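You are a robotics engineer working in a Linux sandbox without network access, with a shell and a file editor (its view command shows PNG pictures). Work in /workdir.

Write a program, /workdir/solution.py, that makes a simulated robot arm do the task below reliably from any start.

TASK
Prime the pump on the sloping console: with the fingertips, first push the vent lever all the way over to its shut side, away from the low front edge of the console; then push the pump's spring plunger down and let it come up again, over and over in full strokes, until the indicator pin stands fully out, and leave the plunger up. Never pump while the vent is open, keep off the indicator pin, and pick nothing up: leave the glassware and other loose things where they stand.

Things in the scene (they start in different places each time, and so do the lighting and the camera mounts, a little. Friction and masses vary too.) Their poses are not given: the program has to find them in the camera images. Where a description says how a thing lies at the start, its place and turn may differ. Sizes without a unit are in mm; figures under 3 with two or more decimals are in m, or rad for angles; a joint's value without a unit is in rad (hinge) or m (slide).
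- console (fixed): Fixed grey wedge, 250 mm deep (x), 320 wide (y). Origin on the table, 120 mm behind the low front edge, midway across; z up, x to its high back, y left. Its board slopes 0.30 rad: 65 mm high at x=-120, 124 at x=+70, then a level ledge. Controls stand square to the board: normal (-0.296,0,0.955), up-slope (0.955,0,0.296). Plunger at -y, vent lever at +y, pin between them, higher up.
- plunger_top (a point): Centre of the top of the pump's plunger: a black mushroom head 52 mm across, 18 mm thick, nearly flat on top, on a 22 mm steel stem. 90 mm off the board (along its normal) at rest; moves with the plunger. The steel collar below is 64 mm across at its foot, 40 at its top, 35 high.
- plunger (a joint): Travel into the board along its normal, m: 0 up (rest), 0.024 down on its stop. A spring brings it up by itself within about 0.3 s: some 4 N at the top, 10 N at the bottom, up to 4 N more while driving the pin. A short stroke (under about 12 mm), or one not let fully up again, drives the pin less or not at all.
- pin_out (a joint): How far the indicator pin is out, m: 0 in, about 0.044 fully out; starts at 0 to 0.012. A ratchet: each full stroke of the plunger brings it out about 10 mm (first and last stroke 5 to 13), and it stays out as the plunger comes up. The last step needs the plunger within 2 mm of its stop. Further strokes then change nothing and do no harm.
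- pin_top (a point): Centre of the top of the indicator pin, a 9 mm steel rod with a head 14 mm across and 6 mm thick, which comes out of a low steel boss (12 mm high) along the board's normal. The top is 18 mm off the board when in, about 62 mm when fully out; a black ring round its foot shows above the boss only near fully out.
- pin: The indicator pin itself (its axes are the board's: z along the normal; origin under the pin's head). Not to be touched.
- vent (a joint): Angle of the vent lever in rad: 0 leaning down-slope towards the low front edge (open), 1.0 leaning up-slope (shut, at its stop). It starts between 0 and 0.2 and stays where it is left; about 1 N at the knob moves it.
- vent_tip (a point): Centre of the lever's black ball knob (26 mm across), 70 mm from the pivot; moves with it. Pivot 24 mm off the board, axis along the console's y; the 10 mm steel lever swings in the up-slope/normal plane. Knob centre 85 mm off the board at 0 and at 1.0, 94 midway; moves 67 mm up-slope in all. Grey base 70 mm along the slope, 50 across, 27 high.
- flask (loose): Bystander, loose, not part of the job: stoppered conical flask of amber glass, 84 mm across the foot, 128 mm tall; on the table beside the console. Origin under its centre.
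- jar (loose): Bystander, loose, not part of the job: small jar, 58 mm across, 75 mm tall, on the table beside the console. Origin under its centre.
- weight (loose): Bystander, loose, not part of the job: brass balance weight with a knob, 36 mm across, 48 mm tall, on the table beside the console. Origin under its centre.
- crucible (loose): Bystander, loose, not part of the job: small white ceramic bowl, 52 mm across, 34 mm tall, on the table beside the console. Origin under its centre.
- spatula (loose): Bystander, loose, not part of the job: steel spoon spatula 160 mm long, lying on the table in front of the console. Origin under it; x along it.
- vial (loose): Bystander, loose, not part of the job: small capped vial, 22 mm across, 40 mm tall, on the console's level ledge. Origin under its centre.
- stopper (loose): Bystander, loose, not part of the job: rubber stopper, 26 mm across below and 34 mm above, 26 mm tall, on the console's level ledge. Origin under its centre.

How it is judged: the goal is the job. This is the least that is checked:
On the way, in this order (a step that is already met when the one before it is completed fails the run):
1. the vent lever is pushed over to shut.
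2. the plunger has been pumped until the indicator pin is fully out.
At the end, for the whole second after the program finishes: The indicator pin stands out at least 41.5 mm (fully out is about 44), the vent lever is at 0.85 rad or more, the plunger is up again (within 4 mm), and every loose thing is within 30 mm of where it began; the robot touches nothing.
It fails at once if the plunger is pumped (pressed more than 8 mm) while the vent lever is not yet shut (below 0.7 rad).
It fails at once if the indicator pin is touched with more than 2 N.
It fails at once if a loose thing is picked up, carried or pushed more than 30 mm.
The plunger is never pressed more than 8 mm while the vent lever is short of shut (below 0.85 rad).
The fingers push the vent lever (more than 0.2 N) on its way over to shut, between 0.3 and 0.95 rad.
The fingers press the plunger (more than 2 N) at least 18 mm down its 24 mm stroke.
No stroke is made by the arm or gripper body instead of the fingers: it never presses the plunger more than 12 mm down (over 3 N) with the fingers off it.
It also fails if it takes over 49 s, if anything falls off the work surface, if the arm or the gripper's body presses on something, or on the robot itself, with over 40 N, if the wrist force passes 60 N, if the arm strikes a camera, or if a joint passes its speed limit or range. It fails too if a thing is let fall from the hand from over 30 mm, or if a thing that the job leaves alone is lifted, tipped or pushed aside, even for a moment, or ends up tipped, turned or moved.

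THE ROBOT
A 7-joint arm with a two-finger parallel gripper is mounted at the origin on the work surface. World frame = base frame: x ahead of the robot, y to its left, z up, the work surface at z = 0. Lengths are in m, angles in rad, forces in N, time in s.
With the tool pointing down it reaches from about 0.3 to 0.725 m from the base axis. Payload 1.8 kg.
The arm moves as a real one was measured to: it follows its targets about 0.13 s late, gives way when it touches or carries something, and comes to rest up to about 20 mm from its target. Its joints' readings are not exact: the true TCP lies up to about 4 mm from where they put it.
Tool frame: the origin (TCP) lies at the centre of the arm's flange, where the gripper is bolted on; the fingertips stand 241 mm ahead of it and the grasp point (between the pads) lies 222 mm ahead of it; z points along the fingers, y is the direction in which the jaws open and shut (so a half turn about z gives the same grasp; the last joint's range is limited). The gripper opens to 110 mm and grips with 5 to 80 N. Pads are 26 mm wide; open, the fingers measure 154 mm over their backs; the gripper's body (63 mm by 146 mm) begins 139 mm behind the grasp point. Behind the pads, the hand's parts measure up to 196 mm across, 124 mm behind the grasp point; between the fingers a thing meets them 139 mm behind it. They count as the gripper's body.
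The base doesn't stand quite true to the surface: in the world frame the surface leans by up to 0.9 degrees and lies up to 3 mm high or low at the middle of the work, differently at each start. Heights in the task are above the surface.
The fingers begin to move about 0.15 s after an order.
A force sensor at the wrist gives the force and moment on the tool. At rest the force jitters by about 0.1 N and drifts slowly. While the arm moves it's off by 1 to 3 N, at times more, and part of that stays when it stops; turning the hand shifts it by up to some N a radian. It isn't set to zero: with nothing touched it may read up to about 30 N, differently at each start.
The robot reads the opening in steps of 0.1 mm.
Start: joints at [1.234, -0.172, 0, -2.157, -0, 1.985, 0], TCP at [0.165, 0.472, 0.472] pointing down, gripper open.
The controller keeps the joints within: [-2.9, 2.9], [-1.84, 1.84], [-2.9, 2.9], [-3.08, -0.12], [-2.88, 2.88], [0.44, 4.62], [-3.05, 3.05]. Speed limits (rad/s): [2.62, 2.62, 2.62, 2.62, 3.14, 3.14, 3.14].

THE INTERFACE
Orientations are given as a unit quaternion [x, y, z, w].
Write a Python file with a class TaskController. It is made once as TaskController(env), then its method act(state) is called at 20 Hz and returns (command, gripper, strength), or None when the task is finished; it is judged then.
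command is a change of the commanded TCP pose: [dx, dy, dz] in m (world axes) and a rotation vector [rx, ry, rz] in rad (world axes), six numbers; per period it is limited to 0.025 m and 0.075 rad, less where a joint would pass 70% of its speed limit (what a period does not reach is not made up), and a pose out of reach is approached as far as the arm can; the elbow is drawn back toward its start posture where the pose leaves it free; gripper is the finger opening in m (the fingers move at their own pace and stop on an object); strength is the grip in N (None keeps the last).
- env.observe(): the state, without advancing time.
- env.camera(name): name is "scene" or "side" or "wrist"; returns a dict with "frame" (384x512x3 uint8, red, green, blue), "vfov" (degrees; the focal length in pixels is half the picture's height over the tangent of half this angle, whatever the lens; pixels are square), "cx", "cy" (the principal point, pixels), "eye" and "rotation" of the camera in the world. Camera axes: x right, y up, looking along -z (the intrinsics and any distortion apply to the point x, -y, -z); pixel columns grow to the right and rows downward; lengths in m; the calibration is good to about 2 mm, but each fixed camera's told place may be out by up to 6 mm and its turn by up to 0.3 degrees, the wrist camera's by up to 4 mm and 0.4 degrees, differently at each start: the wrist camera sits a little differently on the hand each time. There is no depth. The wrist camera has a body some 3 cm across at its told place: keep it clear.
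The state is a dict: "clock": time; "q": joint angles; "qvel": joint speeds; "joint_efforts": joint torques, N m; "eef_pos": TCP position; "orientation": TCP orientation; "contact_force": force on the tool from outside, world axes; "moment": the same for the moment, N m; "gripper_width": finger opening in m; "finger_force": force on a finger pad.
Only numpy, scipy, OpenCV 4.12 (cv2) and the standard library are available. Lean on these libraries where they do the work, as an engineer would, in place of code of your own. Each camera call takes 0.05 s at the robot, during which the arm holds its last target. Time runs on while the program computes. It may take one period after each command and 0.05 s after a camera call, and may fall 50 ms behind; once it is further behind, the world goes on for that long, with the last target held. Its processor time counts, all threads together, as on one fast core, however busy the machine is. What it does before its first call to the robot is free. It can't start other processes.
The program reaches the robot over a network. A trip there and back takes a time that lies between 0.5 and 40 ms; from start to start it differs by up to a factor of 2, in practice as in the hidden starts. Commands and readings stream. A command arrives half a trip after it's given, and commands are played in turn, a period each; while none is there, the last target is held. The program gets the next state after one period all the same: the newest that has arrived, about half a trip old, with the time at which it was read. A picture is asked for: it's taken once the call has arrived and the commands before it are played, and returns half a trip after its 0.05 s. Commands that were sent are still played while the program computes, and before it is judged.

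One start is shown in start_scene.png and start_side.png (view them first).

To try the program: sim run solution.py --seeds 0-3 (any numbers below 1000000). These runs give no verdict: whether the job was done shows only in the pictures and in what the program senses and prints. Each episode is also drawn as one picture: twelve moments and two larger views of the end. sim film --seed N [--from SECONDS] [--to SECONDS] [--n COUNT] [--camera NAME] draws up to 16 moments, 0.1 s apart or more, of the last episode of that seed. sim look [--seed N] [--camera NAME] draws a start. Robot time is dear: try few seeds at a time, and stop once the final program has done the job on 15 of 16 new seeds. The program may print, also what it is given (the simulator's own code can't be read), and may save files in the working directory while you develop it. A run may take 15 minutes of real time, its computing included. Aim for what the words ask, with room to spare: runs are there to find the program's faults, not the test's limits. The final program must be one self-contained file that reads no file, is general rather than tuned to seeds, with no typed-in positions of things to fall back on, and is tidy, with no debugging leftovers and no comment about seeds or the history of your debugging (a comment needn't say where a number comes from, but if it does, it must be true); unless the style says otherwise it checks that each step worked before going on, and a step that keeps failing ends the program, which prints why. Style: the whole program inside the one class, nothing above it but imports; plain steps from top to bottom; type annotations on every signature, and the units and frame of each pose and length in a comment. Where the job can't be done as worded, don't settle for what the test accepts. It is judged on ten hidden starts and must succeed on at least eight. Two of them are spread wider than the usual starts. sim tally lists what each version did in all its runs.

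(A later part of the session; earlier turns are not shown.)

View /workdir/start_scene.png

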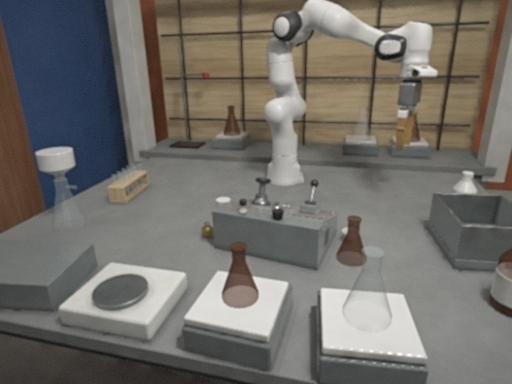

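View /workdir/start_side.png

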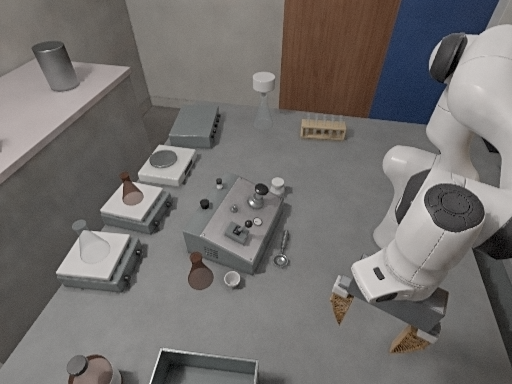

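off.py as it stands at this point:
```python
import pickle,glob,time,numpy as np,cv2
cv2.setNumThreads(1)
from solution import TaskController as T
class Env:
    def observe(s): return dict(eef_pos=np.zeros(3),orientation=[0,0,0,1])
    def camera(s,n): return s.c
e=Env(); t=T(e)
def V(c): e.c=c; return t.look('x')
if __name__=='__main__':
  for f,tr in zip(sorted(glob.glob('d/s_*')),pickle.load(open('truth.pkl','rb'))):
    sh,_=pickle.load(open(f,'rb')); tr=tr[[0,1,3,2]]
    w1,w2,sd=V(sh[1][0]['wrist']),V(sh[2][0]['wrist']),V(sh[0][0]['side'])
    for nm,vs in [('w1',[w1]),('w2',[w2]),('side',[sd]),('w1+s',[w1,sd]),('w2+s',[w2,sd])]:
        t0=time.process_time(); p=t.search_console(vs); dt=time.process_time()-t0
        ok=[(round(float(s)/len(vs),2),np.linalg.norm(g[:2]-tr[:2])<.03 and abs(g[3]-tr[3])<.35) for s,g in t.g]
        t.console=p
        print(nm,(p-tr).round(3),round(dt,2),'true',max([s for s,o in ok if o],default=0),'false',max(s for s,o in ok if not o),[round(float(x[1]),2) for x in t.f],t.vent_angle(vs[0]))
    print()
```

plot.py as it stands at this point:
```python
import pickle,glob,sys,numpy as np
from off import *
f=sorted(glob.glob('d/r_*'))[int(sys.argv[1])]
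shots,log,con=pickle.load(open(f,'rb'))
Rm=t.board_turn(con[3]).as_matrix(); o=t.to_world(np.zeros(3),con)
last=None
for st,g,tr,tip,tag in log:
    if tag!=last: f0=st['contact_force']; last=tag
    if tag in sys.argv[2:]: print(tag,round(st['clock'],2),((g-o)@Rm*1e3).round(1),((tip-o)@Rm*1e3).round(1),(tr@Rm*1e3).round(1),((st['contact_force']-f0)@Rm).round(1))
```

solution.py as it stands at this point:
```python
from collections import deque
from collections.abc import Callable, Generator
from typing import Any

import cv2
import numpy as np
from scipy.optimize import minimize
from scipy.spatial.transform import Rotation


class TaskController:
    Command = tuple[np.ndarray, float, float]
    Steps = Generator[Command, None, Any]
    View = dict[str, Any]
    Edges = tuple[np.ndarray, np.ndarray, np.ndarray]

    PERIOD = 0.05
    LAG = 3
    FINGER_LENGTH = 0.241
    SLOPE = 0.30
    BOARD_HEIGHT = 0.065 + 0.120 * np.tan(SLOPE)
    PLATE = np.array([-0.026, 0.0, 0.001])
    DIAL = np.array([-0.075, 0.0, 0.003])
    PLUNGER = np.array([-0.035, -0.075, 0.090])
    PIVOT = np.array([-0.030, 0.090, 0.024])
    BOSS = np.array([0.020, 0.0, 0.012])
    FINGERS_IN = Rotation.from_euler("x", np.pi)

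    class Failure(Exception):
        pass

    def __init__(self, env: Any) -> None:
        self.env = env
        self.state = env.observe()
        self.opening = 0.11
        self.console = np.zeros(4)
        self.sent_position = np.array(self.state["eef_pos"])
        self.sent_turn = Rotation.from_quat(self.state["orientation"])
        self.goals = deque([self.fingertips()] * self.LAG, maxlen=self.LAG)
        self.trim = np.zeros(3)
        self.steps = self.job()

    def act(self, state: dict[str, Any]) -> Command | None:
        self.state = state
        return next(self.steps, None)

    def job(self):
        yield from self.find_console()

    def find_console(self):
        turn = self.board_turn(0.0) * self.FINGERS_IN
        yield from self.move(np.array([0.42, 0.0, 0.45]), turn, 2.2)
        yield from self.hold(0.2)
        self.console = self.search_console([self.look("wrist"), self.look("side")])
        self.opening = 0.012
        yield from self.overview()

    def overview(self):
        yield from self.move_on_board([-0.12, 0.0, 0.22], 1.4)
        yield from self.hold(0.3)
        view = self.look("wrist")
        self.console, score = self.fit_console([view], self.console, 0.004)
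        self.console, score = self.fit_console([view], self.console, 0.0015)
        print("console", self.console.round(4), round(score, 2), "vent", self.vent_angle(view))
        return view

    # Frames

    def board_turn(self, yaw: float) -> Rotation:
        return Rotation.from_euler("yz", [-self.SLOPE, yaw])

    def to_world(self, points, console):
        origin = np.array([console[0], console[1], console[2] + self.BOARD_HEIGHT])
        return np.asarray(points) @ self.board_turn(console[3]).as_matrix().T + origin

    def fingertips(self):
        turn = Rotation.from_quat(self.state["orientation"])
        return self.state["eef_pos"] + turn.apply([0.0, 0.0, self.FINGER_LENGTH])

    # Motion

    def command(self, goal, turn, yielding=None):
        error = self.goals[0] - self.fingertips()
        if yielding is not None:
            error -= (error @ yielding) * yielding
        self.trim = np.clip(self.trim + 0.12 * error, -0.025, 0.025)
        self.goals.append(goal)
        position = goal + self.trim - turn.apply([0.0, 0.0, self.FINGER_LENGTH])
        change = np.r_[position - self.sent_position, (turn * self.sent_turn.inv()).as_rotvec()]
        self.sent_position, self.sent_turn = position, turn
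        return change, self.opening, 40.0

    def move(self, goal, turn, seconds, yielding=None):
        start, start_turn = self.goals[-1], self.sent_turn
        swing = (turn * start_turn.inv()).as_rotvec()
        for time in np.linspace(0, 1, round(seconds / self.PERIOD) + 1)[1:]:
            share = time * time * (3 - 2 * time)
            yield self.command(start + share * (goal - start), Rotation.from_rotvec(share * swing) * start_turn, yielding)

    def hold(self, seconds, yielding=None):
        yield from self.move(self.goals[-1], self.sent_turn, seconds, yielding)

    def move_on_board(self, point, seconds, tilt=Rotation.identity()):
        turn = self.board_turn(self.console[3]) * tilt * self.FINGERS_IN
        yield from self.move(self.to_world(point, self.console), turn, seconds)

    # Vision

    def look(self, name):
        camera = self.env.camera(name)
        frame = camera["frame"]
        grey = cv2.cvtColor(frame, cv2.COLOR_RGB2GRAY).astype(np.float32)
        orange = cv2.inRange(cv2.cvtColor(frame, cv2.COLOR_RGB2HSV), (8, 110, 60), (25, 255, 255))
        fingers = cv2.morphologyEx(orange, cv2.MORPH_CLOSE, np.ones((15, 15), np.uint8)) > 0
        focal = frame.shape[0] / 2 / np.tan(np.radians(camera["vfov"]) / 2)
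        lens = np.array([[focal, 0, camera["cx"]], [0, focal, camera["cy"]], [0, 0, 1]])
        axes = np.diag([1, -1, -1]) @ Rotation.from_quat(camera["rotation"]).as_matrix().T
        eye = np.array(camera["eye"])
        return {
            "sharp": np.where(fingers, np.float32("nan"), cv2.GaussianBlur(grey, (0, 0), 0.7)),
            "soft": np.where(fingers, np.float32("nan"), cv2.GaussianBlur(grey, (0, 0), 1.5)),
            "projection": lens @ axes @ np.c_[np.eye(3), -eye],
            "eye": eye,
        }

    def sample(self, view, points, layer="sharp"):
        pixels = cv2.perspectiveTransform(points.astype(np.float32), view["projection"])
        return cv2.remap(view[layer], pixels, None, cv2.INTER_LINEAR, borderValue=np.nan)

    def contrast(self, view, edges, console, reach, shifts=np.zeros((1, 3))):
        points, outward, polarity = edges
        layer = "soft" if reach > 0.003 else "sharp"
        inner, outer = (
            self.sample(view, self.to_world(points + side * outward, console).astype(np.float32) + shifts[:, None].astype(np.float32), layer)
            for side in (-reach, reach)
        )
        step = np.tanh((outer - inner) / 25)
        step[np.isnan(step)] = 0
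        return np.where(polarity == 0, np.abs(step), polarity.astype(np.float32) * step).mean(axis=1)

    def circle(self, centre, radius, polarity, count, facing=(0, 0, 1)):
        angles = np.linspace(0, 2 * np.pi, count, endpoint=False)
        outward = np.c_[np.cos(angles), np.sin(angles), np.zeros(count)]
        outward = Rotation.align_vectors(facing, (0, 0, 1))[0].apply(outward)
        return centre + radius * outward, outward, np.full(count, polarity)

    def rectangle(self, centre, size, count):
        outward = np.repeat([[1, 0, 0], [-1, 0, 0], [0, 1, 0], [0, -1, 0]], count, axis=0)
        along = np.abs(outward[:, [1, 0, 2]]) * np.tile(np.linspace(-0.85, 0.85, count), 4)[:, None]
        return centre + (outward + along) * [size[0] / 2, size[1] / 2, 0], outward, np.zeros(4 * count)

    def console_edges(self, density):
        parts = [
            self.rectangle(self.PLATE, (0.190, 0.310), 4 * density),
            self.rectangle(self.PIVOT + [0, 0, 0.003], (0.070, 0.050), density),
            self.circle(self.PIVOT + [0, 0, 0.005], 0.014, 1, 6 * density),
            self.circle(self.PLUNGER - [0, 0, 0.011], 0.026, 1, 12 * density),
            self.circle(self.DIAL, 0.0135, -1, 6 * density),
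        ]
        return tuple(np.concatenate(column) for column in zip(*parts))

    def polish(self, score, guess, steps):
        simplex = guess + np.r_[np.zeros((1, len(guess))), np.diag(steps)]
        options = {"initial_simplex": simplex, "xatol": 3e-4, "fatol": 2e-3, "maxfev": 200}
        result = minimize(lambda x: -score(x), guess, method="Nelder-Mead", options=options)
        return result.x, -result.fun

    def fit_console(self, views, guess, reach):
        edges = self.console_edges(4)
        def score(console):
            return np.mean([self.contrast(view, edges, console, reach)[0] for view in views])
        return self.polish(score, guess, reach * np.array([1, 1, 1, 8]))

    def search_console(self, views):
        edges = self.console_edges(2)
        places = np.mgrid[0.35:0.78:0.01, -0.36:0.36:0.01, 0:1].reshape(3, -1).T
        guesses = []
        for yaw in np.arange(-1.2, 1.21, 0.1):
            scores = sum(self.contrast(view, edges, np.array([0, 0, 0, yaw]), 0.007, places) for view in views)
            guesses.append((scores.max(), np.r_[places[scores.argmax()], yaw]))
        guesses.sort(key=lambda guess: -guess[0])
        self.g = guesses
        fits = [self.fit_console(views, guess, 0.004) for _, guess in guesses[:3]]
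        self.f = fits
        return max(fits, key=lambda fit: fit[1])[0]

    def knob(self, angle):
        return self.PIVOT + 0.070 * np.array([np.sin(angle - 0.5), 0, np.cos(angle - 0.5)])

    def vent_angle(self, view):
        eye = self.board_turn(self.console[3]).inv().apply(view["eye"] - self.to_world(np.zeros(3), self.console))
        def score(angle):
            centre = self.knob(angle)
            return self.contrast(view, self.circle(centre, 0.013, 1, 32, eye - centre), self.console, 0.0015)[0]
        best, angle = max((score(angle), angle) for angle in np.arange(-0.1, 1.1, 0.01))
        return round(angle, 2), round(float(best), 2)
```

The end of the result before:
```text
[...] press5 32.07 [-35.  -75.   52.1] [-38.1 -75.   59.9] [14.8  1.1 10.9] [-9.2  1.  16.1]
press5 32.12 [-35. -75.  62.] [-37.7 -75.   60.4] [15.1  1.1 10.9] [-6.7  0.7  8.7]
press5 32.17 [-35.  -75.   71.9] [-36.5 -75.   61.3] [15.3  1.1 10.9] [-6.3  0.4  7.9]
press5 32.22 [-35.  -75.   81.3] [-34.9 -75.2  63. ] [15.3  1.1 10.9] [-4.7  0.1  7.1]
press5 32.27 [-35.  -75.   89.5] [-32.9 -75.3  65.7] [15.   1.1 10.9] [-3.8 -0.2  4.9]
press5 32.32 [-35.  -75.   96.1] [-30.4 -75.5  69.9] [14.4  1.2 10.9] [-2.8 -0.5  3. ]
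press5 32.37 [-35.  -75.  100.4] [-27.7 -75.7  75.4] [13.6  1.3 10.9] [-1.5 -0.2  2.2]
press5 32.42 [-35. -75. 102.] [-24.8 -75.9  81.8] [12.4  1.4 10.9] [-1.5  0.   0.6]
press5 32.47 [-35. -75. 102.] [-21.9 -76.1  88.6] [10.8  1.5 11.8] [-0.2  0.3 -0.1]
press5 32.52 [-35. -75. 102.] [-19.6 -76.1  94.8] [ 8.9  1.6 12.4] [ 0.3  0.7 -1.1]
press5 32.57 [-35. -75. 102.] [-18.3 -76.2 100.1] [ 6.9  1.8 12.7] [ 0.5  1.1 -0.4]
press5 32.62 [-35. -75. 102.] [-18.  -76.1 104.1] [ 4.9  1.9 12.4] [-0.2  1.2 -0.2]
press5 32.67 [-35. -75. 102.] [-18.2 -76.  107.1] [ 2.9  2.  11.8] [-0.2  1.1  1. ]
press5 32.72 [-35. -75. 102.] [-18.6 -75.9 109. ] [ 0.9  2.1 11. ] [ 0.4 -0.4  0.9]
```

```bash
cd /workdir; cat > pins.py <<'E'
import pickle,glob,sys,numpy as np,cv2
from off import *
f=sorted(glob.glob('d/r_*'))[int(sys.argv[1])]
shots,log,con=pickle.load(open(f,'rb'))
full=[c['frame'][:,:,::-1] for n,c,*_ in shots if n=='wrist']
full=full[1:6]+full[-1:]
cr=[]
for n,c,ck,cn,tag in shots:
    if tag in('pin','obl'):
        v=V(c); u=cv2.perspectiveTransform(t.to_world([[[.02,0,.035]]],con),v['projection'])[0,0]
        cr.append(cv2.resize(cv2.getRectSubPix(c['frame'][:,:,::-1].copy(),(96,96),tuple(u)),(384,384),interpolation=cv2.INTER_CUBIC))
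cv2.imwrite('m.png',np.vstack([np.hstack(full[:3]),np.hstack(full[3:6]),np.hstack(cr[:4]),np.hstack(cr[4:8])]))
E
python3 pins.py -1
```

View /workdir/m.png

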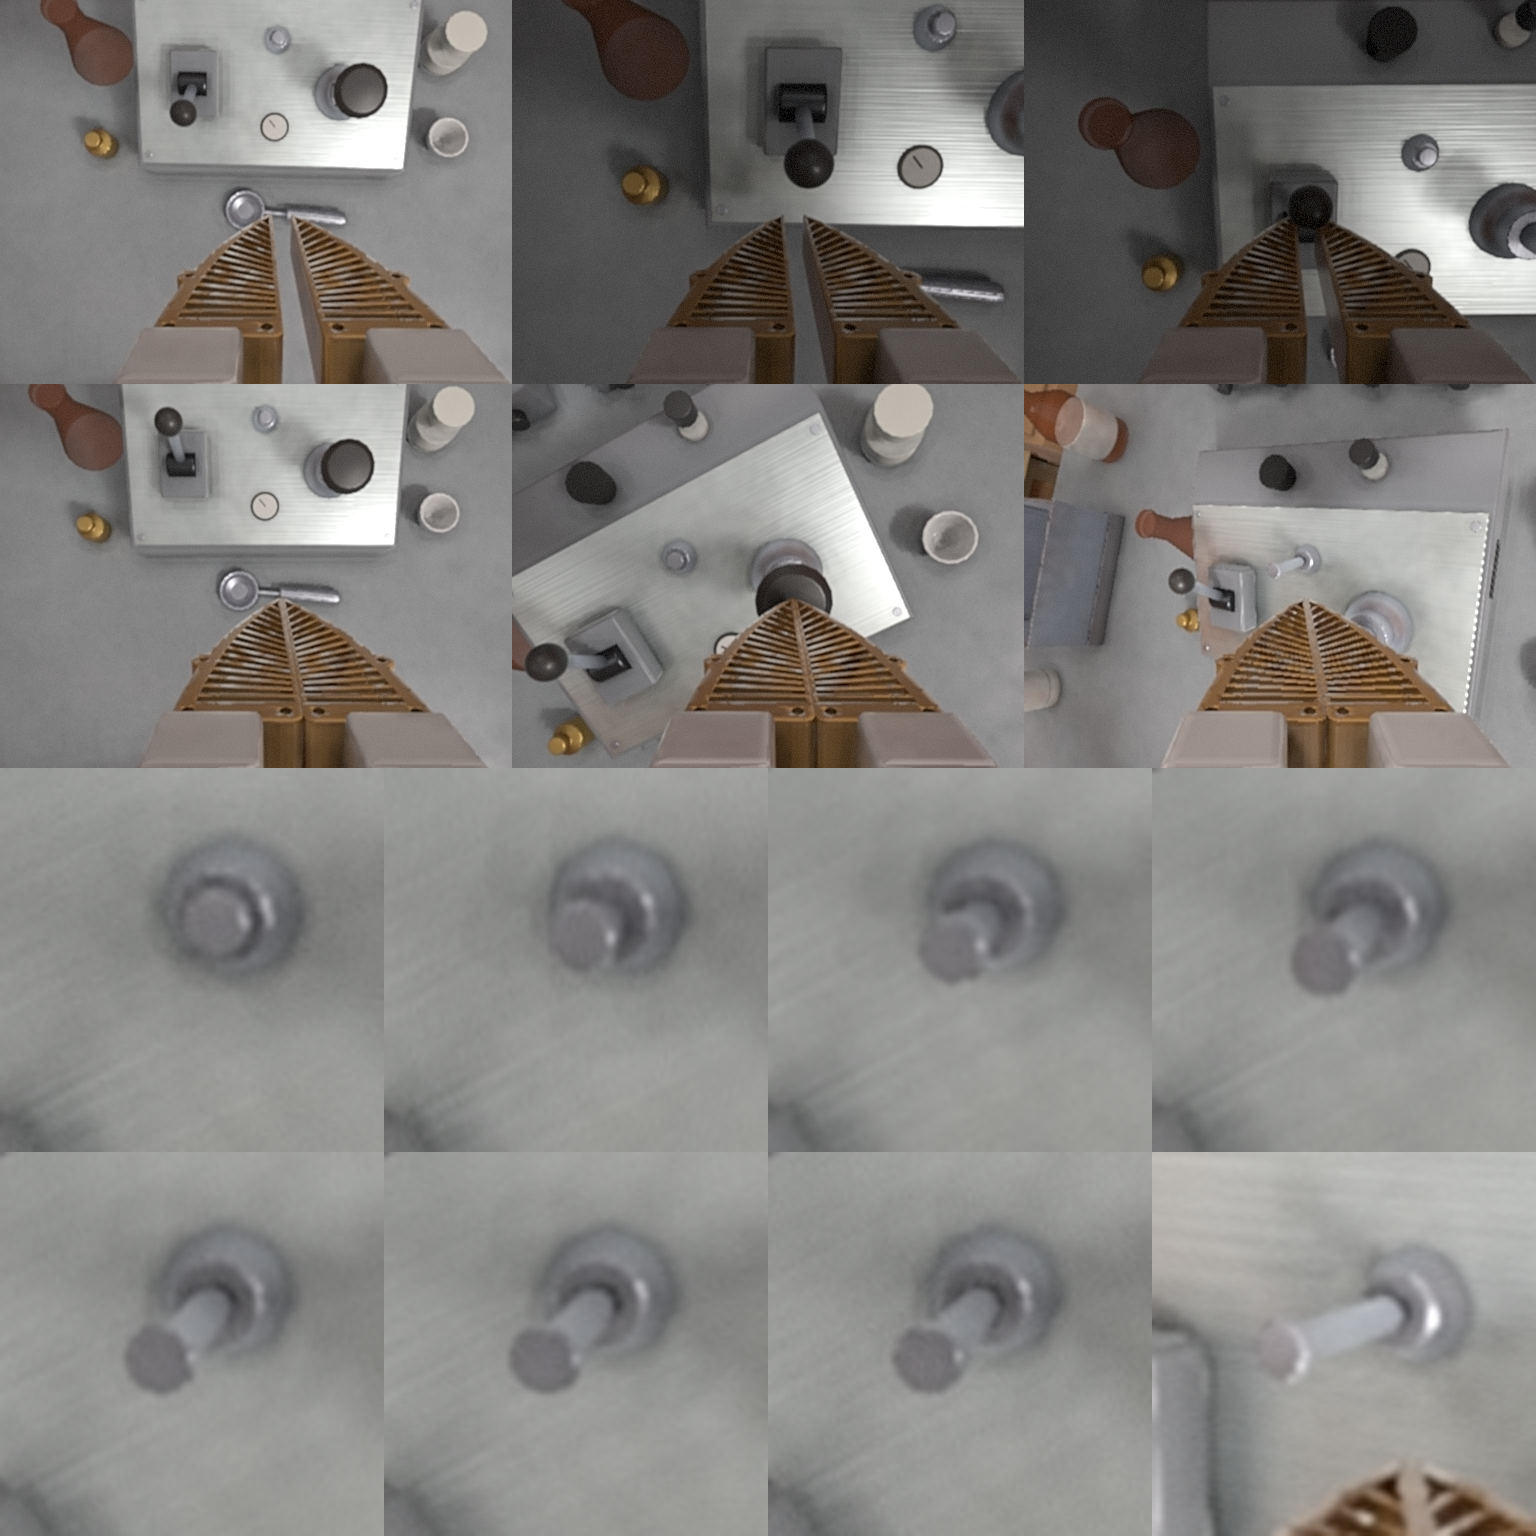

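```bash
cd /workdir; python3 plot.py -1 "" | awk 'NR>44 && NR%2==0' | cut -c1-90
```

```text
 2.24 [-94.9 -89.8 390. ] [ -94.4 -103.5  393.6] [ 10.2 -11.9   5.2] [ 0.8  3.2 -1.1]
 2.34 [-94.9 -89.8 390. ] [ -91.6 -107.5  392.3] [ 9.5 -7.8  4.5] [ 0.2  2.5 -0.6]
 3.15 [-95.2 -88.5 387.7] [ -90.5 -100.9  390.8] [ 8.5 -4.4  4.2] [-1.   2.7 -0.5]
 3.25 [-96.2 -84.8 381.1] [-90.6 -99.7 391. ] [ 7.5 -1.9  3.9] [-0.9  2.5 -1.1]
 3.35 [-97.7 -79.1 371.1] [-90.6 -96.  390.9] [6.3 0.4 2.8] [-0.6  2.6 -0.6]
 3.45 [-99.6 -71.8 358.2] [-90.4 -89.8 387.2] [4.9 2.3 0.5] [-1.6  3.4  0.6]
 3.55 [-101.8  -63.4  343.2] [-90.9 -81.6 377.7] [ 3.1  3.9 -2.5] [-1.1  3.6 -0. ]
 3.65 [-104.3  -54.1  326.9] [-92.4 -72.1 362.6] [ 1.1  5.  -5.4] [0.  2.4 1.2]
 3.75 [-106.8  -44.5  309.8] [-95.2 -62.  343.6] [-0.8  5.8 -7.6] [-0.   1.8  0.2]
 3.85 [-109.4  -34.8  292.7] [-99.1 -51.4 322.9] [-2.4  6.4 -8.9] [ 0.8  1.4 -2.2]
 3.95 [-111.8  -25.6  276.3] [-103.9  -40.8  302.2] [-3.6  6.7 -9.4] [ 0.7  2.6 -1.7]
 4.05 [-114.1  -17.1  261.3] [-109.   -30.5  283.1] [-4.1  6.9 -9.2] [-0.8  4.7 -0.2]
 4.15 [-116.    -9.8  248.5] [-114.1  -21.2  266.3] [-4.   6.9 -8.7] [-1.6  2.7 -0.8]
 4.25 [-117.5   -4.1  238.4] [-118.5  -13.2  252.1] [-3.3  6.9 -8.1] [-1.2  2.7 -1.6]
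 4.35 [-118.5   -0.4  231.9] [-121.7   -6.7  240.4] [-2.2  6.8 -7.5] [-1.9  3.7 -1.2]
 4.45 [-118.8    0.9  229.5] [-123.6   -1.7  231.4] [-0.9  6.8 -6.7] [-0.6  2.6 -1. ]
 4.55 [-118.8    0.9  229.5] [-124.3    1.5  225.3] [ 0.5  6.6 -5.7] [-1.7  3.7 -0.6]
 4.65 [-118.8    0.9  229.5] [-123.8    3.1  222.7] [ 1.7  6.1 -4.1] [-1.2  3.2 -0.7]
 4.75 [-118.8    0.9  229.5] [-123.3    3.6  222.1] [ 2.8  5.5 -2.4] [-1.   3.2 -0.8]
 4.92 [-118.4    3.4  226.7] [-122.4    3.4  222.9] [ 3.8  4.9 -0.7] [-1.   3.2 -0.5]
 5.02 [-117.4   10.1  219.1] [-121.7    3.3  223.6] [4.5 4.4 0.7] [-1.2  2.5 -0.3]
 5.12 [-115.9   20.   207.8] [-120.8    5.1  223.6] [5.2 4.5 1. ] [-1.7  2.6 -0.3]
 5.22 [-114.1   32.1  194.1] [-118.4   10.3  221.4] [ 5.7  5.4 -0.4] [-1.   2.   0.3]
 5.32 [-112.1   45.2  179.2] [-114.5   19.1  214.8] [ 5.7  6.9 -3.4] [-2.1  2.6  1.3]
 5.42 [-110.1   58.3  164.3] [-110.6   30.8  202.1] [ 5.2  8.7 -7. ] [-1.6  1.8 -0.4]
 5.52 [-108.3   70.4  150.6] [-107.8   44.3  184.4] [  4.5  10.5 -10.3] [-0.9  1.4 -1.1]
 5.62 [-106.8   80.3  139.3] [-106.4   58.8  164.2] [  3.8  12.  -12.4] [-1.2  1.9 -0.6]
 5.72 [-105.7   87.   131.6] [-106.2   73.2  144.6] [  3.4  12.9 -12.8] [-1.5  3.5 -2. ]
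 5.82 [-105.4   89.5  128.8] [-107.7   85.6  127.7] [  3.5  12.7 -11.5] [ 0.2  4.5 -1.7]
 5.92 [-105.4   89.5  126.2] [-109.7   93.9  115.9] [ 4.4 11.7 -8.6] [-1.3  3.3 -0.9]
 6.02 [-105.4   89.5  119.1] [-110.3   97.2  111. ] [ 5.6 10.  -4.6] [-1.1  3.1 -1.3]
 6.12 [-105.4   89.5  109.2] [-108.8   97.7  111.3] [ 6.5  8.1 -1.3] [-1.   2.3 -0.2]
 6.22 [-105.4   89.5   97.8] [-106.9   97.9  111.9] [ 7.   6.  -0.1] [-1.8  3.1 -0.2]
 6.32 [-105.4   89.5   86.4] [-104.9   97.4  110.3] [ 7.   4.1 -1.2] [-0.5  3.7 -0.3]
 6.42 [-105.4   89.5   76.5] [-102.8   97.2  104.3] [ 6.5  2.3 -3.9] [-0.9  2.3  0.5]
 6.52 [-105.4   89.5   69.5] [-101.9   96.4   93.6] [ 5.7  0.6 -6.9] [-0.7  2.3  0.4]
 6.62 [-105.4   89.5   66.8] [-102.5   94.9   80. ] [ 5.  -0.8 -9.1] [ 0.2  4.9 -0.5]
 6.72 [-105.4   89.5   66.8] [-104.    93.2   67. ] [ 4.5 -1.8 -9.4] [-0.1  2.1 -1.6]
 6.82 [-105.4   89.5   66.8] [-105.5   91.9   58. ] [ 4.5 -2.4 -7.8] [-1.3  2.7 -1.4]
 6.92 [-105.4   89.5   66.8] [-106.3   91.1   54.5] [ 4.7 -2.8 -5. ] [-0.9  3.1 -1.2]
 10.2 [-0.2 89.6 67.3] [-16.2  88.3  65.1] [9.7 2.1 4.1] [ 0.3 -0.3 -0.3]
 10.3 [-12.2  89.6  68.6] [-16.2  88.3  65.2] [14.5  2.4  4.5] [ 0.4 -0.1 -0.6]
 10.4 [-27.9  89.6  70.3] [-16.3  88.4  65.2] [17.7  2.7  5.1] [ 0.9 -0.8 -0.6]
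 10.5 [-43.5  89.6  72. ] [-17.   88.6  64.9] [17.9  3.   6.1] [ 3.2 -1.5  0.1]
 10.6 [-55.5  89.6  73.3] [-18.7  89.2  65. ] [14.7  3.1  7.5] [ 7.9 -0.4 -1.3]
 10.7 [-60.4  89.6  73.8] [-22.5  91.9  66.4] [8.5 2.8 9. ] [ 8.3  0.6 -1.2]
 10.8 [-61.2  88.3  75.9] [-31.9  94.2  68.7] [ 1.8  1.8 10.3] [ 7.4  0.8 -1.3]
 10.9 [-63.7  84.6  81.9] [-43.3  94.6  72. ] [-3.   0.5 11. ] [ 6.4  0.5 -2. ]
 11.0 [-67.4  78.9  90.9] [-53.2  92.3  76.5] [-5.6 -0.8 11.5] [ 7.2  1.1 -1.5]
 11.1 [-72.2  71.7 102.6] [-59.8  88.6  82.9] [-7.1 -2.3 12.2] [ 6.8  0.9 -2.6]
 11.2 [-77.8  63.3 116.1] [-64.4  82.8  91.5] [-8.4 -4.1 13.3] [ 6.6  1.4 -1.4]
 11.3 [-83.9  54.1 130.9] [-69.7  73.9 102.9] [-9.6 -5.7 14.7] [ 8.2  1.3 -1.1]
 11.4 [-90.3  44.5 146.3] [-75.4  63.1 117.3] [-10.9  -6.8  16.2] [ 7.8 -0.1 -2.2]
 11.5 [-96.7  34.9 161.7] [-81.8  51.5 134.3] [-12.2  -7.5  17.3] [ 8.7  0.  -1.9]
 11.6 [-102.8   25.7  176.5] [-89.   40.2 152.8] [-13.4  -7.7  17.8] [ 8.8  1.  -0.4]
 11.7 [-108.4   17.3  190.1] [-96.7  29.4 171.2] [-14.2  -7.6  17.5] [ 7.2 -0.3 -0.9]
 11.8 [-113.2   10.1  201.7] [-104.6   19.5  188.4] [-14.6  -7.2  16.5] [ 7.5 -1.1  0.2]
 11.9 [-117.     4.5  210.8] [-112.1   10.9  203.1] [-14.4  -6.6  15. ] [ 6.8 -0.3  0.2]
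 12.0 [-119.4    0.8  216.7] [-118.3    3.9  214.8] [-13.8  -5.9  13.1] [ 7.5  0.9 -0.9]
 12.1 [-120.3   -0.5  218.8] [-122.8   -1.2  223.1] [-12.8  -5.   11. ] [ 7.4  0.8 -1.2]
 12.2 [-120.3   -0.5  218.8] [-125.4   -4.2  227.5] [-11.6  -4.1   8.8] [ 6.8  0.2 -0.4]
 12.3 [-120.3   -0.5  218.8] [-126.4   -5.3  227.9] [-10.2  -3.    6.5] [ 7.2  0.4 -0.5]
 12.4 [-120.3   -0.5  218.8] [-128.1   -5.4  226.4] [-8.4 -1.8  4.6] [ 7.9 -0.3 -1.5]
 12.57 [-118.6   -2.   217.2] [-130.4   -5.5  224.3] [-6.1 -0.6  3.1] [ 7.5  0.2 -1.5]
 12.67 [-114.   -6.  213.] [-130.4   -5.3  223.9] [-3.6  0.5  1.8] [ 7.   0.3 -1. ]
 12.77 [-107.   -12.2  206.5] [-128.    -5.2  222.6] [-1.   1.   0.2] [ 7.1  1.3 -0.4]
 12.87 [-98.2 -19.8 198.4] [-123.1   -7.3  218.4] [ 1.9  0.8 -1.8] [ 7.8 -0.2 -1. ]
 12.97 [-88.2 -28.5 189.2] [-116.3  -12.4  210.7] [ 5.1  0.1 -3.7] [ 7.2  0.1 -1.7]
 13.07 [-77.6 -37.8 179.4] [-107.   -19.9  200.9] [ 8.4 -0.9 -5.5] [ 7.7  0.4 -1.7]
 13.17 [-67.1 -47.  169.6] [-95.2 -28.8 190.1] [11.5 -1.9 -7. ] [ 7.8  1.4 -2.3]
 13.27 [-57.1 -55.7 160.4] [-81.9 -38.6 178.5] [14.  -2.8 -8. ] [ 7.8  1.7 -1.4]
 13.37 [-48.3 -63.4 152.3] [-68.3 -49.  166.6] [15.7 -3.5 -8.6] [ 6.7  1.4 -1. ]
 13.47 [-41.3 -69.5 145.8] [-55.5 -59.  155.2] [16.6 -3.8 -8.5] [ 6.9  1.2 -0.8]
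 13.57 [-36.7 -73.5 141.6] [-44.4 -67.8 144.8] [16.7 -3.6 -7.7] [ 8.2 -0.4 -1.4]
 13.67 [-35. -75. 140.] [-35.7 -74.7 136.5] [16.2 -3.  -6.2] [ 8.5  1.  -2.3]
 13.77 [-35.  -75.  137.2] [-29.9 -79.  131.1] [15.  -2.1 -4.1] [ 8.5  1.8 -1.3]
 13.87 [-35.  -75.  130.1] [-26.9 -80.7 128.9] [13.2 -0.8 -1.7] [ 8.5  1.1 -1.3]
 13.97 [-35. -75. 121.] [-26.3 -80.6 128.6] [11.1  0.6  0. ] [ 8.1  1.3 -1.2]
 14.07 [-35.  -75.  111.9] [-25.9 -80.3 128. ] [ 9.   1.9 -0.1] [ 7.5  1.8 -0.6]
 14.17 [-35.  -75.  104.8] [-25.9 -79.2 124.4] [ 6.8  3.  -1.7] [ 7.9  1.3 -0.4]
 14.27 [-35. -75. 102.] [-27.4 -77.6 116.8] [ 4.8  3.7 -3.9] [ 8.4  1.7 -0.8]
 14.37 [-35. -75. 102.] [-30.2 -75.9 107.2] [ 3.5  4.  -5.3] [ 8.3  2.8 -2.1]
 14.47 [-35. -75. 102.] [-33.  -74.7  99.3] [ 2.9  4.  -5.1] [ 8.3  2.1 -2. ]
 14.57 [-35. -75. 102.] [-34.6 -74.1  95.1] [ 2.7  3.8 -3.6] [ 7.5  2.2 -2. ]
```

```bash
cd /workdir; cat > solution.py <<'E'
from collections.abc import Callable, Generator
from typing import Any

import cv2
import numpy as np
from scipy.optimize import minimize
from scipy.spatial.transform import Rotation


class TaskController:
    """Primes the pump: finds the console, shuts the vent, pumps until the pin is out.

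    Lengths are in m, angles in rad, forces in N and times in s throughout.
    World frame: the robot's base. Board frame: origin on the sloping board straight above
    the console's origin, x up-slope, y to the left, z along the board's normal.
    A console pose is [x, y, z, yaw] of the console's origin in the world frame.
    """

    Command = tuple[np.ndarray, float, float]  # change of TCP pose (world), opening, grip
    Steps = Generator[Command, None, Any]  # one command per period, then the step's result
    View = dict[str, np.ndarray]  # grey pictures, and their camera in the world frame
    # Outline points and outward directions (board frame), and for each point whether
    # the inside is darker (1), lighter (-1) or either (0).
    Edges = tuple[np.ndarray, np.ndarray, np.ndarray]

    # The robot.
    PERIOD = 0.05  # s
    FINGERTIPS = np.array([0.0, 0.0, 0.241])  # m, tool frame
    FINGERS_IN = Rotation.from_euler("x", np.pi)  # tool in the board frame: camera up-slope

    # The console's shape, m in the board frame. Places along the board were measured in
    # wrist pictures; where the console stands is found anew at each start.
    SLOPE = 0.30  # rad
    BOARD_HEIGHT = 0.065 + 0.120 * np.tan(SLOPE)  # m, board origin above the console's origin
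    PLATE = np.array([-0.026, 0.0, 0.001])  # centre of the steel face plate
    DIAL = np.array([-0.075, 0.0, 0.003])  # centre of the white dial
    PIVOT = np.array([-0.030, 0.090, 0.024])  # the vent lever's pivot
    PLUNGER = np.array([-0.035, -0.075, 0.090])  # the plunger's top at rest
    PIN_IN = np.array([0.020, 0.0, 0.018])  # the pin's top when it is in
    STROKE = 0.024  # m, the plunger's travel

    # What counts as done, and when to give up.
    VENT_SHUT = 0.92  # rad
    PIN_OUT = 0.038  # m, so far out that one more full stroke is sure to finish it
    VENT_TRIES = 3
    MOST_STROKES = 8
    LAST_STROKE_START = 42.0  # s

    class Failure(Exception):
        """A step that did not work; it ends the program."""

    def __init__(self, env: Any) -> None:
        self.env = env
        self.state = env.observe()
        self.console = np.zeros(4)  # console pose, set by find_console
        self.opening = self.state["gripper_width"]  # m
        self.turn = Rotation.from_quat(self.state["orientation"])  # commanded tool turn, world
        self.target = np.array(self.state["eef_pos"])  # commanded TCP, m, world
        self.goal = self.fingertips()  # where the fingertips should be, m, world
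        self.trim = np.zeros(3)  # added to the goal against the arm's sag, m, world
        self.steps = self.job()

    def act(self, state: dict[str, Any]) -> Command | None:
        self.state = state
        return next(self.steps, None)

    # ---- The job ----

    def job(self) -> Steps:
        try:
            view = yield from self.find_console()
            yield from self.shut_vent(view)
            yield from self.pump()
            yield from self.check_end()
            print("Done: vent shut, pin fully out, plunger up.")
        except self.Failure as failure:
            print(f"Stopped: {failure}.")
            yield from self.move(self.goal + 0.08 * self.turn.apply([0, 0, -1]), self.turn, 0.8)
            yield from self.wait(0.3)

    def find_console(self) -> Steps:
        """Finds the console from high above, then closely; returns the close view."""
        turn = self.board_turn(0.0) * self.FINGERS_IN
        for sideways in (0.0, 0.15, -0.15):  # m, world y of the look-out
            yield from self.move(np.array([0.42, sideways, 0.45]), turn, 2.2)
            yield from self.wait(0.2)
            self.console, match = self.search_console([self.look("wrist"), self.look("side")])
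            print(f"Console at {self.console.round(3)}, match {match:.2f}")
            if match > 0.35:
                self.opening = 0.012  # m: the knob rides in the gap between the fingers
                view = yield from self.overview(1.4)
                if view is not None:
                    return view
        raise self.Failure("the console was not found")

    def shut_vent(self, view: View) -> Steps:
        """Pushes the knob up-slope against its stop and looks whether it is there."""
        angle = self.read_vent(view)
        for _ in range(self.VENT_TRIES):
            behind = self.knob(angle)[0] - 0.048  # m, board x
            yield from self.move_over_board([behind, self.PIVOT[1], 0.135], 1.0)
            yield from self.move_over_board([behind, self.PIVOT[1], 0.064], 0.8)
            yield from self.settle(0.5)
            travel = self.knob(1.0)[0] - 0.010 - behind  # m, a little past the stop
            yield from self.push(self.board_axis(0), travel, 5.0, steer=True)
            yield from self.move_over_board([-0.055, self.PIVOT[1], 0.075], 0.5)
            yield from self.move_over_board([-0.060, self.PIVOT[1], 0.135], 0.5)
            view = yield from self.overview(0.9)
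            if view is None:
                raise self.Failure("the console is no longer seen clearly")
            angle = self.read_vent(view)
            if angle >= self.VENT_SHUT:
                return
        raise self.Failure("the vent lever would not go over to shut")

    def pump(self) -> Steps:
        """Pumps until the pin is seen out, and still is after a further full stroke."""
        self.opening = 0.0
        twist = -0.75  # rad about the normal: the wrist camera then sees the pin from the side
        yield from self.move_over_board(self.PLUNGER + [0, 0, 0.025], 1.4, twist)
        yield from self.wait(0.2)
        yield from self.settle(0.5)
        self.read_pin(self.look("wrist"))
        seen_out = misses = 0
        for _ in range(self.MOST_STROKES):
            if self.state["clock"] > self.LAST_STROKE_START:
                break
            full = yield from self.stroke()
            misses += not full
            if misses > 2:
                raise self.Failure("the plunger would not go down to its stop")
            out = self.read_pin(self.look("wrist"))
            seen_out = seen_out + 1 if full and out >= self.PIN_OUT else 0
            if seen_out >= 2 and _ >= 4:
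                return
        raise self.Failure("the pin was not seen to come fully out")

    def stroke(self) -> Steps:
        """Presses the plunger down and lets it up; returns whether it reached its stop."""
        normal = self.board_axis(2)
        top = self.to_world(self.PLUNGER, self.console)  # m, world
        travel = (self.fingertips() - top) @ normal + self.STROKE + 0.016  # m
        stopped = yield from self.push(-normal, travel, 16.0)
        bottom = self.fingertips()  # m, world
        depth = (top - bottom) @ normal  # m
        full = stopped and depth > self.STROKE - 0.012
        print(f"Stroke of {depth * 1000:.0f} mm, {'to' if full else 'not to'} the stop")

        rest = top + (self.STROKE - depth if full else 0.0) * normal  # the top as felt, m, world
        yield from self.move(rest + 0.016 * normal, self.turn, 0.6)
        self.trim += 0.6 * (top - bottom - depth * normal)
        yield from self.wait(0.25)
        for _ in range(20):
            if (self.fingertips() - rest) @ normal > 0.005:
                yield from self.wait(0.15)
                return full
            yield self.command(self.goal + 0.001 * normal, self.turn)
        raise self.Failure("the fingers did not come clear of the plunger")

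    def check_end(self) -> Steps:
        """Draws the hand away and looks whether the vent is shut and the plunger up."""
        view = yield from self.overview(1.2)
        if view is None:
            raise self.Failure("the console is no longer seen clearly")
        if self.read_vent(view) < self.VENT_SHUT:
            raise self.Failure("the vent did not stay shut")
        if self.read_plunger(view) > 0.004:
            raise self.Failure("the plunger did not come up")

    def overview(self, seconds: float) -> Steps:
        """Looks at the whole board and refits the console; returns None if it does not fit."""
        yield from self.move_over_board([-0.070, 0.0, 0.220], seconds)
        yield from self.wait(0.3)
        for _ in range(2):
            view = self.look("wrist")
            console, _ = self.fit_console([view], self.console, 0.004)
            console, match = self.fit_console([view], console, 0.0015)
            print(f"Console at {console.round(3)}, match {match:.2f}")
            if match > 0.45:
                self.console = console
                return view
            yield from self.move_over_board([-0.085, 0.030, 0.250], 0.6)
            yield from self.wait(0.3)
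        return None

    # ---- Frames ----

    def board_turn(self, yaw: float) -> Rotation:
        """The board frame's turn in the world, for a console at this yaw."""
        return Rotation.from_euler("yz", [-self.SLOPE, yaw])

    def board_axis(self, index: int) -> np.ndarray:
        """One of the board's axes, as a unit vector in the world frame."""
        return self.board_turn(self.console[3]).as_matrix()[:, index]

    def to_world(self, points: np.ndarray, console: np.ndarray) -> np.ndarray:
        """Board-frame points in the world frame, m."""
        return self.board_turn(console[3]).apply(points) + console[:3] + [0, 0, self.BOARD_HEIGHT]

    def to_board(self, point: np.ndarray, console: np.ndarray) -> np.ndarray:
        """A world-frame point in the board frame, m."""
        return self.board_turn(console[3]).inv().apply(point - self.to_world(np.zeros(3), console))

    def fingertips(self) -> np.ndarray:
        """Where the joints put the fingertips, m, world."""
        turn = Rotation.from_quat(self.state["orientation"])
        return self.state["eef_pos"] + turn.apply(self.FINGERTIPS)

    def knob(self, angle: float) -> np.ndarray:
        """The centre of the vent's knob at this lever angle, m, board frame."""
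        return self.PIVOT + 0.070 * np.array([np.sin(angle - 0.5), 0.0, np.cos(angle - 0.5)])

    # ---- Motion ----

    def command(self, goal: np.ndarray, turn: Rotation) -> Command:
        """This period's command for a fingertip goal (m, world) and tool turn (world)."""
        target = goal + self.trim - turn.apply(self.FINGERTIPS)
        change = np.r_[target - self.target, (turn * self.turn.inv()).as_rotvec()]
        self.goal, self.turn, self.target = goal, turn, target
        return change, self.opening, 40.0

    def move(self, goal: np.ndarray, turn: Rotation, seconds: float) -> Steps:
        """Eases the fingertips along a line to a goal (m, world) and tool turn (world)."""
        start, start_turn = self.goal, self.turn
        swing = (turn * start_turn.inv()).as_rotvec()
        for time in np.linspace(0, 1, round(seconds / self.PERIOD) + 1)[1:]:
            share = time * time * (3 - 2 * time)
            between = Rotation.from_rotvec(share * swing) * start_turn
            yield self.command(start + share * (goal - start), between)

    def move_over_board(self, point: Any, seconds: float, twist: float = 0.0) -> Steps:
        """Moves the fingertips to a point (m, board frame), the fingers square to the board."""
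        turn = self.board_turn(self.console[3]) * Rotation.from_euler("z", twist) * self.FINGERS_IN
        yield from self.move(self.to_world(np.array(point), self.console), turn, seconds)

    def wait(self, seconds: float) -> Steps:
        yield from self.move(self.goal, self.turn, seconds)

    def settle(self, seconds: float) -> Steps:
        """Trims away what the arm falls short of its goal, with nothing touched."""
        yield from self.wait(0.2)
        for _ in range(round(seconds / self.PERIOD)):
            self.trim = np.clip(self.trim + 0.08 * (self.goal - self.fingertips()), -0.02, 0.02)
            yield self.command(self.goal, self.turn)

    def push(self, direction: np.ndarray, travel: float, force: float, steer: bool = False) -> Steps:
        """Pushes along a unit direction (world) for at most `travel` m.

        Returns whether the fingertips came to a stand against more than `force` N.
        With `steer` they are held to the line on the way, which suits a light load only.
        """
        start, untouched = self.fingertips(), self.state["contact_force"]
        progress = [0.0, 0.0, 0.0]  # m along the direction, period by period
        for _ in range(round((travel + 0.060) / 0.0025)):
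            progress.append((self.fingertips() - start) @ direction)
            load = (untouched - self.state["contact_force"]) @ direction  # N
            standing = progress[-1] - progress[-4] < 0.001
            if load > force and standing or load > force + 14.0:
                return True
            if progress[-1] > travel:
                break
            if steer:
                error = self.goal - self.fingertips()  # m, world
                self.trim += 0.05 * (error - (error @ direction) * direction)
            yield self.command(self.goal + 0.0025 * direction, self.turn)
        return False

    # ---- Vision: outlines of known shapes are matched to edges in the pictures ----

    def look(self, name: str) -> View:
        """Takes a picture, with the orange fingers blanked out."""
        camera = self.env.camera(name)
        frame = camera["frame"]
        grey = cv2.cvtColor(frame, cv2.COLOR_RGB2GRAY).astype(np.float32)
        orange = cv2.inRange(cv2.cvtColor(frame, cv2.COLOR_RGB2HSV), (8, 110, 60), (25, 255, 255))
        grey[cv2.morphologyEx(orange, cv2.MORPH_CLOSE, np.ones((15, 15), np.uint8)) > 0] = np.nan
        focal = frame.shape[0] / 2 / np.tan(np.radians(camera["vfov"]) / 2)  # pixels
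        lens = np.array([[focal, 0, camera["cx"]], [0, focal, camera["cy"]], [0, 0, 1]])
        axes = np.diag([1, -1, -1]) @ Rotation.from_quat(camera["rotation"]).inv().as_matrix()
        eye = np.array(camera["eye"])  # m, world
        return {
            "sharp": cv2.GaussianBlur(grey, (3, 3), 0.7),
            "soft": cv2.GaussianBlur(grey, (7, 7), 1.5),
            "projection": lens @ axes @ np.c_[np.eye(3), -eye],
            "eye": eye,
        }

    def match(self, view: View, edges: Edges, console: np.ndarray, reach: float,
              shifts: Any = ((0, 0, 0),), contrast: float = 25.0) -> np.ndarray:
        """How well an outline lies on edges (1 at best), for each of its shifts (m, world).

        Grey levels are compared `reach` m inside and outside the outline; a step of
        `contrast` levels counts nearly in full, and points out of sight count nothing.
        """
        points, outward, polarity = edges
        picture = view["soft" if reach > 0.003 else "sharp"]
        levels = []
        for side in (-reach, reach):
            world = np.float32(self.to_world(points + side * outward, console))
            pixels = cv2.perspectiveTransform(world + np.float32(shifts)[:, None], view["projection"])
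            levels.append(cv2.remap(picture, pixels, None, cv2.INTER_LINEAR, borderValue=np.nan))
        step = np.tanh((levels[1] - levels[0]) / contrast)
        step[np.isnan(step)] = 0
        return np.where(polarity == 0, np.abs(step), np.float32(polarity) * step).mean(axis=1)

    def circle(self, centre: np.ndarray, radius: float, polarity: int, count: int,
               facing: Any = (0, 0, 1)) -> Edges:
        """A circle's outline, m, board frame."""
        angles = np.linspace(0, 2 * np.pi, count, endpoint=False)
        tilt, _ = Rotation.align_vectors(facing, (0, 0, 1))
        outward = tilt.apply(np.c_[np.cos(angles), np.sin(angles), np.zeros(count)])
        return centre + radius * outward, outward, np.full(count, polarity)

    def rectangle(self, centre: np.ndarray, length: float, width: float, count: int) -> Edges:
        """The outline of a rectangle parallel to the board, m, board frame."""
        outward = np.repeat([[1, 0, 0], [-1, 0, 0], [0, 1, 0], [0, -1, 0]], count, axis=0)
        along = outward[:, [1, 0, 2]] * np.tile(np.linspace(-0.85, 0.85, count), 4)[:, None]
        points = centre + (outward + along) * [length / 2, width / 2, 0]
        return points, outward, np.zeros(4 * count)

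    def plunger_rim(self, count: int) -> Edges:
        return self.circle(self.PLUNGER - [0, 0, 0.011], 0.026, 1, count)

    def console_edges(self, density: int) -> Edges:
        """The outlines of the plate, the lever's base and hub, the plunger and the dial."""
        parts = [
            self.rectangle(self.PLATE, 0.190, 0.310, 4 * density),
            self.rectangle(self.PIVOT + [0, 0, 0.003], 0.070, 0.050, density),
            self.circle(self.PIVOT + [0, 0, 0.005], 0.014, 1, 6 * density),
            self.plunger_rim(12 * density),
            self.circle(self.DIAL, 0.0135, -1, 6 * density),
        ]
        return tuple(np.concatenate(column) for column in zip(*parts))

    def search_console(self, views: list[View]) -> tuple[np.ndarray, float]:
        """Tries every place within the arm's reach; returns the best console pose and its match."""
        edges = self.console_edges(2)
        places = np.mgrid[0.33:0.78:0.01, -0.40:0.40:0.01, 0:1].reshape(3, -1).T  # m, world
        guesses = []
        for yaw in np.arange(-1.3, 1.31, 0.1):
            console = np.array([0.0, 0.0, 0.0, yaw])
            matches = sum(self.match(view, edges, console, 0.007, places) for view in views)
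            guesses.append((matches.max(), np.r_[places[matches.argmax()], yaw]))
        guesses.sort(key=lambda guess: -guess[0])
        fits = [self.fit_console(views, guess, 0.004) for _, guess in guesses[:4]]
        return max(fits, key=lambda fit: fit[1])

    def fit_console(self, views: list[View], guess: np.ndarray, reach: float) -> tuple[np.ndarray, float]:
        """Refines a console pose that is right to about `reach` m; returns it and its match."""
        edges = self.console_edges(4)

        def mismatch(console: np.ndarray) -> float:
            return -np.mean([self.match(view, edges, console, reach) for view in views])

        simplex = guess + reach * np.r_[np.zeros((1, 4)), np.diag([1, 1, 1, 8])]
        options = {"initial_simplex": simplex, "xatol": 3e-4, "fatol": 2e-3, "maxfev": 200}
        result = minimize(mismatch, guess, method="Nelder-Mead", options=options)
        return result.x, -result.fun

    def read_vent(self, view: View) -> float:
        """The vent lever's angle, rad, from where on its arc the black knob is seen."""
        eye = self.to_board(view["eye"], self.console)  # m, board frame
        angles = np.arange(-0.1, 1.1, 0.01)
        outlines = [self.circle(knob, 0.013, 1, 32, eye - knob) for knob in map(self.knob, angles)]
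        matches = np.concatenate([self.match(view, edges, self.console, 0.002) for edges in outlines])
        print(f"Vent at {angles[matches.argmax()]:.2f} rad, match {matches.max():.2f}")
        if matches.max() < 0.35:
            raise self.Failure("the vent lever's knob was not seen")
        return angles[matches.argmax()]

    def read_plunger(self, view: View) -> float:
        """How far the plunger is down, m."""
        depths = np.arange(-0.004, self.STROKE, 0.0005)
        shifts = -depths[:, None] * self.board_axis(2)  # m, world
        matches = self.match(view, self.plunger_rim(48), self.console, 0.0015, shifts, 60.0)
        print(f"Plunger {depths[matches.argmax()] * 1000:.1f} mm down, match {matches.max():.2f}")
        return depths[matches.argmax()]

    def read_pin(self, view: View) -> float:
        """How far the pin is out, m, from where along its axis its head is seen."""
        console, _ = self.fit_console([view], self.console, 0.003)
        console, _ = self.fit_console([view], console, 0.0012)
        outs = np.arange(-0.002, 0.050, 0.0005)
        shifts = outs[:, None] * self.board_axis(2)  # m, world
        matches = self.match(view, self.circle(self.PIN_IN - [0, 0, 0.001], 0.007, 0, 32), console, 0.001, shifts, 12.0)
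        print(f"Pin {outs[matches.argmax()] * 1000:.1f} mm out, match {matches.max():.2f}")
        return outs[matches.argmax()]
E
cat > devtail.py <<'E'

import pickle, time
Base = TaskController
class TaskController(Base):
    def __init__(s, env):
        s.log=[]; s.shots=[]; s.tag=''
        real=env
        class E:
            def observe(_): return real.observe()
            def camera(_,n):
                c=real.camera(n); s.shots.append((n,c,s.state['clock'],s.console.copy(),'pin' if s.pumping else '')); return c
        s.pumping=False
        super().__init__(E())
    def pump(s):
        s.pumping=True
        yield from super().pump()
        s.pumping=False
    def push(s,d,*a,**k):
        s.tag='press' if s.pumping else 'push'; f0=s.state['contact_force']
        p0=s.to_board(s.fingertips(),s.console)
        r=yield from super().push(d,*a,**k)
        print('   ',s.tag,r,round(s.state['clock'],1),(p0*1e3).round(0),(s.to_board(s.fingertips(),s.console)*1e3).round(1),s.board_turn(s.console[3]).inv().apply(s.state['contact_force']-f0).round(0))
        s.tag=''
        return r
    def act(s, st):
        r=super().act(st)
        s.log.append((dict(st),s.goal.copy(),s.trim.copy(),s.fingertips(),s.tag))
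        if r is None: pickle.dump((s.shots,s.log,s.console),open('/workdir/d/r_%d_%.3f_%.3f.pkl'%(time.time(),*s.console[:2]),'wb'))
        return r
E
cat solution.py devtail.py > dev.py; sim run dev.py --seeds 11,16,19
```

```text
seed 11: ran (30.39 s, 0.83 s of it while the program computed)
  peaks (forces smoothed over 0.04 s; joint_speed as a share of its limit): {'wrist_N': 23.6, 'joint_speed': 0.41}
  printed:
    Console at [ 0.563 -0.111 -0.     0.679], match 0.57
    Console at [ 0.571 -0.115 -0.004  0.664], match 0.84
    Vent at 0.16 rad, match 0.99
        push True 9.7 [-103.   92.   64.] [-18.3  90.2  61.4] [-6.  1.  2.]
    Console at [ 0.571 -0.116 -0.003  0.664], match 0.83
    Vent at 0.98 rad, match 0.92
    Pin 14.0 mm out, match 0.83
        press True 16.0 [-37. -75. 114.] [-33.5 -77.8  67. ] [-3.  6. 21.]
    Stroke of 23 mm, to the stop
    Pin 1.5 mm out, match 0.78
        press True 18.7 [-30. -82. 104.] [-30.6 -75.6  66.9] [-1.  6. 22.]
    Stroke of 23 mm, to the stop
    Pin 36.5 mm out, match 0.81
        press True 21.3 [-30. -80. 104.] [-34.5 -75.9  66.9] [-2.  6. 22.]
    Stroke of 23 mm, to the stop
    Pin 48.5 mm out, match 0.81
        press True 23.9 [-31. -79. 104.] [-35.5 -75.6  67.1] [-2.  5. 19.]
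    Stroke of 23 mm, to the stop
    Pin 48.0 mm out, match 0.79
        press True 26.4 [-31. -79. 104.] [-35.3 -75.3  67.1] [-1.  5. 19.]
    Stroke of 23 mm, to the stop
    Pin 43.5 mm out, match 0.78
    Console at [ 0.571 -0.116 -0.003  0.665], match 0.84
    Vent at 0.98 rad, match 0.91
    Plunger 0.0 mm down, match 0.79
    Done: vent shut, pin fully out, plunger up.
seed 16: ran (36.98 s, 0.77 s of it while the program computed)
  peaks (forces smoothed over 0.04 s; joint_speed as a share of its limit): {'wrist_N': 28.2, 'joint_speed': 0.29}
  printed:
    Console at [ 0.548 -0.12   0.011 -0.172], match 0.66
    Console at [ 0.548 -0.121  0.01  -0.176], match 0.77
    Vent at 0.20 rad, match 0.67
        push True 9.6 [-102.   90.   62.] [-16.4  89.   61.3] [-6.  1.  3.]
    Console at [ 0.549 -0.121  0.01  -0.178], match 0.76
    Vent at 1.00 rad, match 0.74
    Pin 2.0 mm out, match 0.71
        press True 15.9 [-36. -75. 114.] [-31.6 -76.2  56.9] [-9.  1. 31.]
    Stroke of 33 mm, to the stop
    Pin 8.5 mm out, match 0.82
        press True 18.3 [-27. -74.  93.] [-32.9 -73.5  56.8] [-8.  3. 31.]
    Stroke of 33 mm, to the stop
    Pin 17.5 mm out, match 0.82
        press True 20.8 [-29. -73.  93.] [-34.  -74.   56.8] [-9.  4. 32.]
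    Stroke of 33 mm, to the stop
    Pin 27.5 mm out, match 0.74
        press True 23.2 [-30. -73.  93.] [-34.5 -74.   56.8] [-8.  4. 32.]
    Stroke of 33 mm, to the stop
    Pin 37.0 mm out, match 0.68
        press True 25.6 [-30. -73.  93.] [-34.6 -74.1  57.2] [-8.  4. 24.]
    Stroke of 33 mm, to the stop
    Pin 38.0 mm out, match 0.71
        press True 28.1 [-30. -73.  93.] [-34.8 -74.5  57.2] [-7.  3. 23.]
    Stroke of 33 mm, to the stop
    Pin 37.5 mm out, match 0.68
        press True 30.6 [-30. -74.  93.] [-35.  -74.9  57.2] [-8.  3. 24.]
    Stroke of 33 mm, to the stop
    Pin 38.0 mm out, match 0.67
        press True 33.0 [-30. -74.  93.] [-35.  -75.1  57.2] [-8.  3. 24.]
    Stroke of 33 mm, to the stop
    Pin 38.5 mm out, match 0.72
    Console at [ 0.549 -0.121  0.01  -0.178], match 0.76
    Vent at 1.00 rad, match 0.72
    Plunger -1.0 mm down, match 0.70
    Done: vent shut, pin fully out, plunger up.
seed 19: ran (29.54 s, 0.72 s of it while the program computed)
  peaks (forces smoothed over 0.04 s; joint_speed as a share of its limit): {'wrist_N': 30.76, 'joint_speed': 0.29}
  printed:
    Console at [ 0.481  0.225  0.008 -0.209], match 0.61
    Console at [ 0.475  0.221  0.008 -0.222], match 0.80
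    Vent at 0.13 rad, match 0.75
        push True 9.6 [-107.   87.   62.] [-18.9  89.5  62.2] [-7.  1.  1.]
    Console at [ 0.476  0.221  0.003 -0.22 ], match 0.80
    Vent at 1.00 rad, match 0.89
    Pin 1.5 mm out, match 0.77
        press True 15.9 [-32. -74. 114.] [-37.1 -73.4  59.8] [-8. -7. 32.]
    Stroke of 30 mm, to the stop
    Pin 17.5 mm out, match 0.77
        press True 18.3 [-30. -74.  96.] [-34.9 -74.4  59.9] [-7. -7. 32.]
    Stroke of 30 mm, to the stop
    Pin 23.5 mm out, match 0.68
        press True 20.7 [-28. -75.  96.] [-34.6 -75.3  59.9] [-7. -7. 32.]
    Stroke of 30 mm, to the stop
    Pin 37.5 mm out, match 0.67
        press True 23.1 [-28. -75.  96.] [-34.7 -75.3  60. ] [-7. -7. 30.]
    Stroke of 30 mm, to the stop
    Pin 42.0 mm out, match 0.67
        press True 25.6 [-29. -75.  96.] [-34.8 -75.1  60.2] [-7. -7. 26.]
    Stroke of 30 mm, to the stop
    Pin 41.5 mm out, match 0.71
    Console at [ 0.475  0.22   0.008 -0.228], match 0.81
    Vent at 0.98 rad, match 0.64
    Plunger 1.0 mm down, match 0.80
    Done: vent shut, pin fully out, plunger up.
seed 11 drawn, picture: /workdir/pics/film_11_11.png
seed 16 drawn, picture: /workdir/pics/film_11_16.png
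seed 19 drawn, picture: /workdir/pics/film_11_19.png
3 run
```

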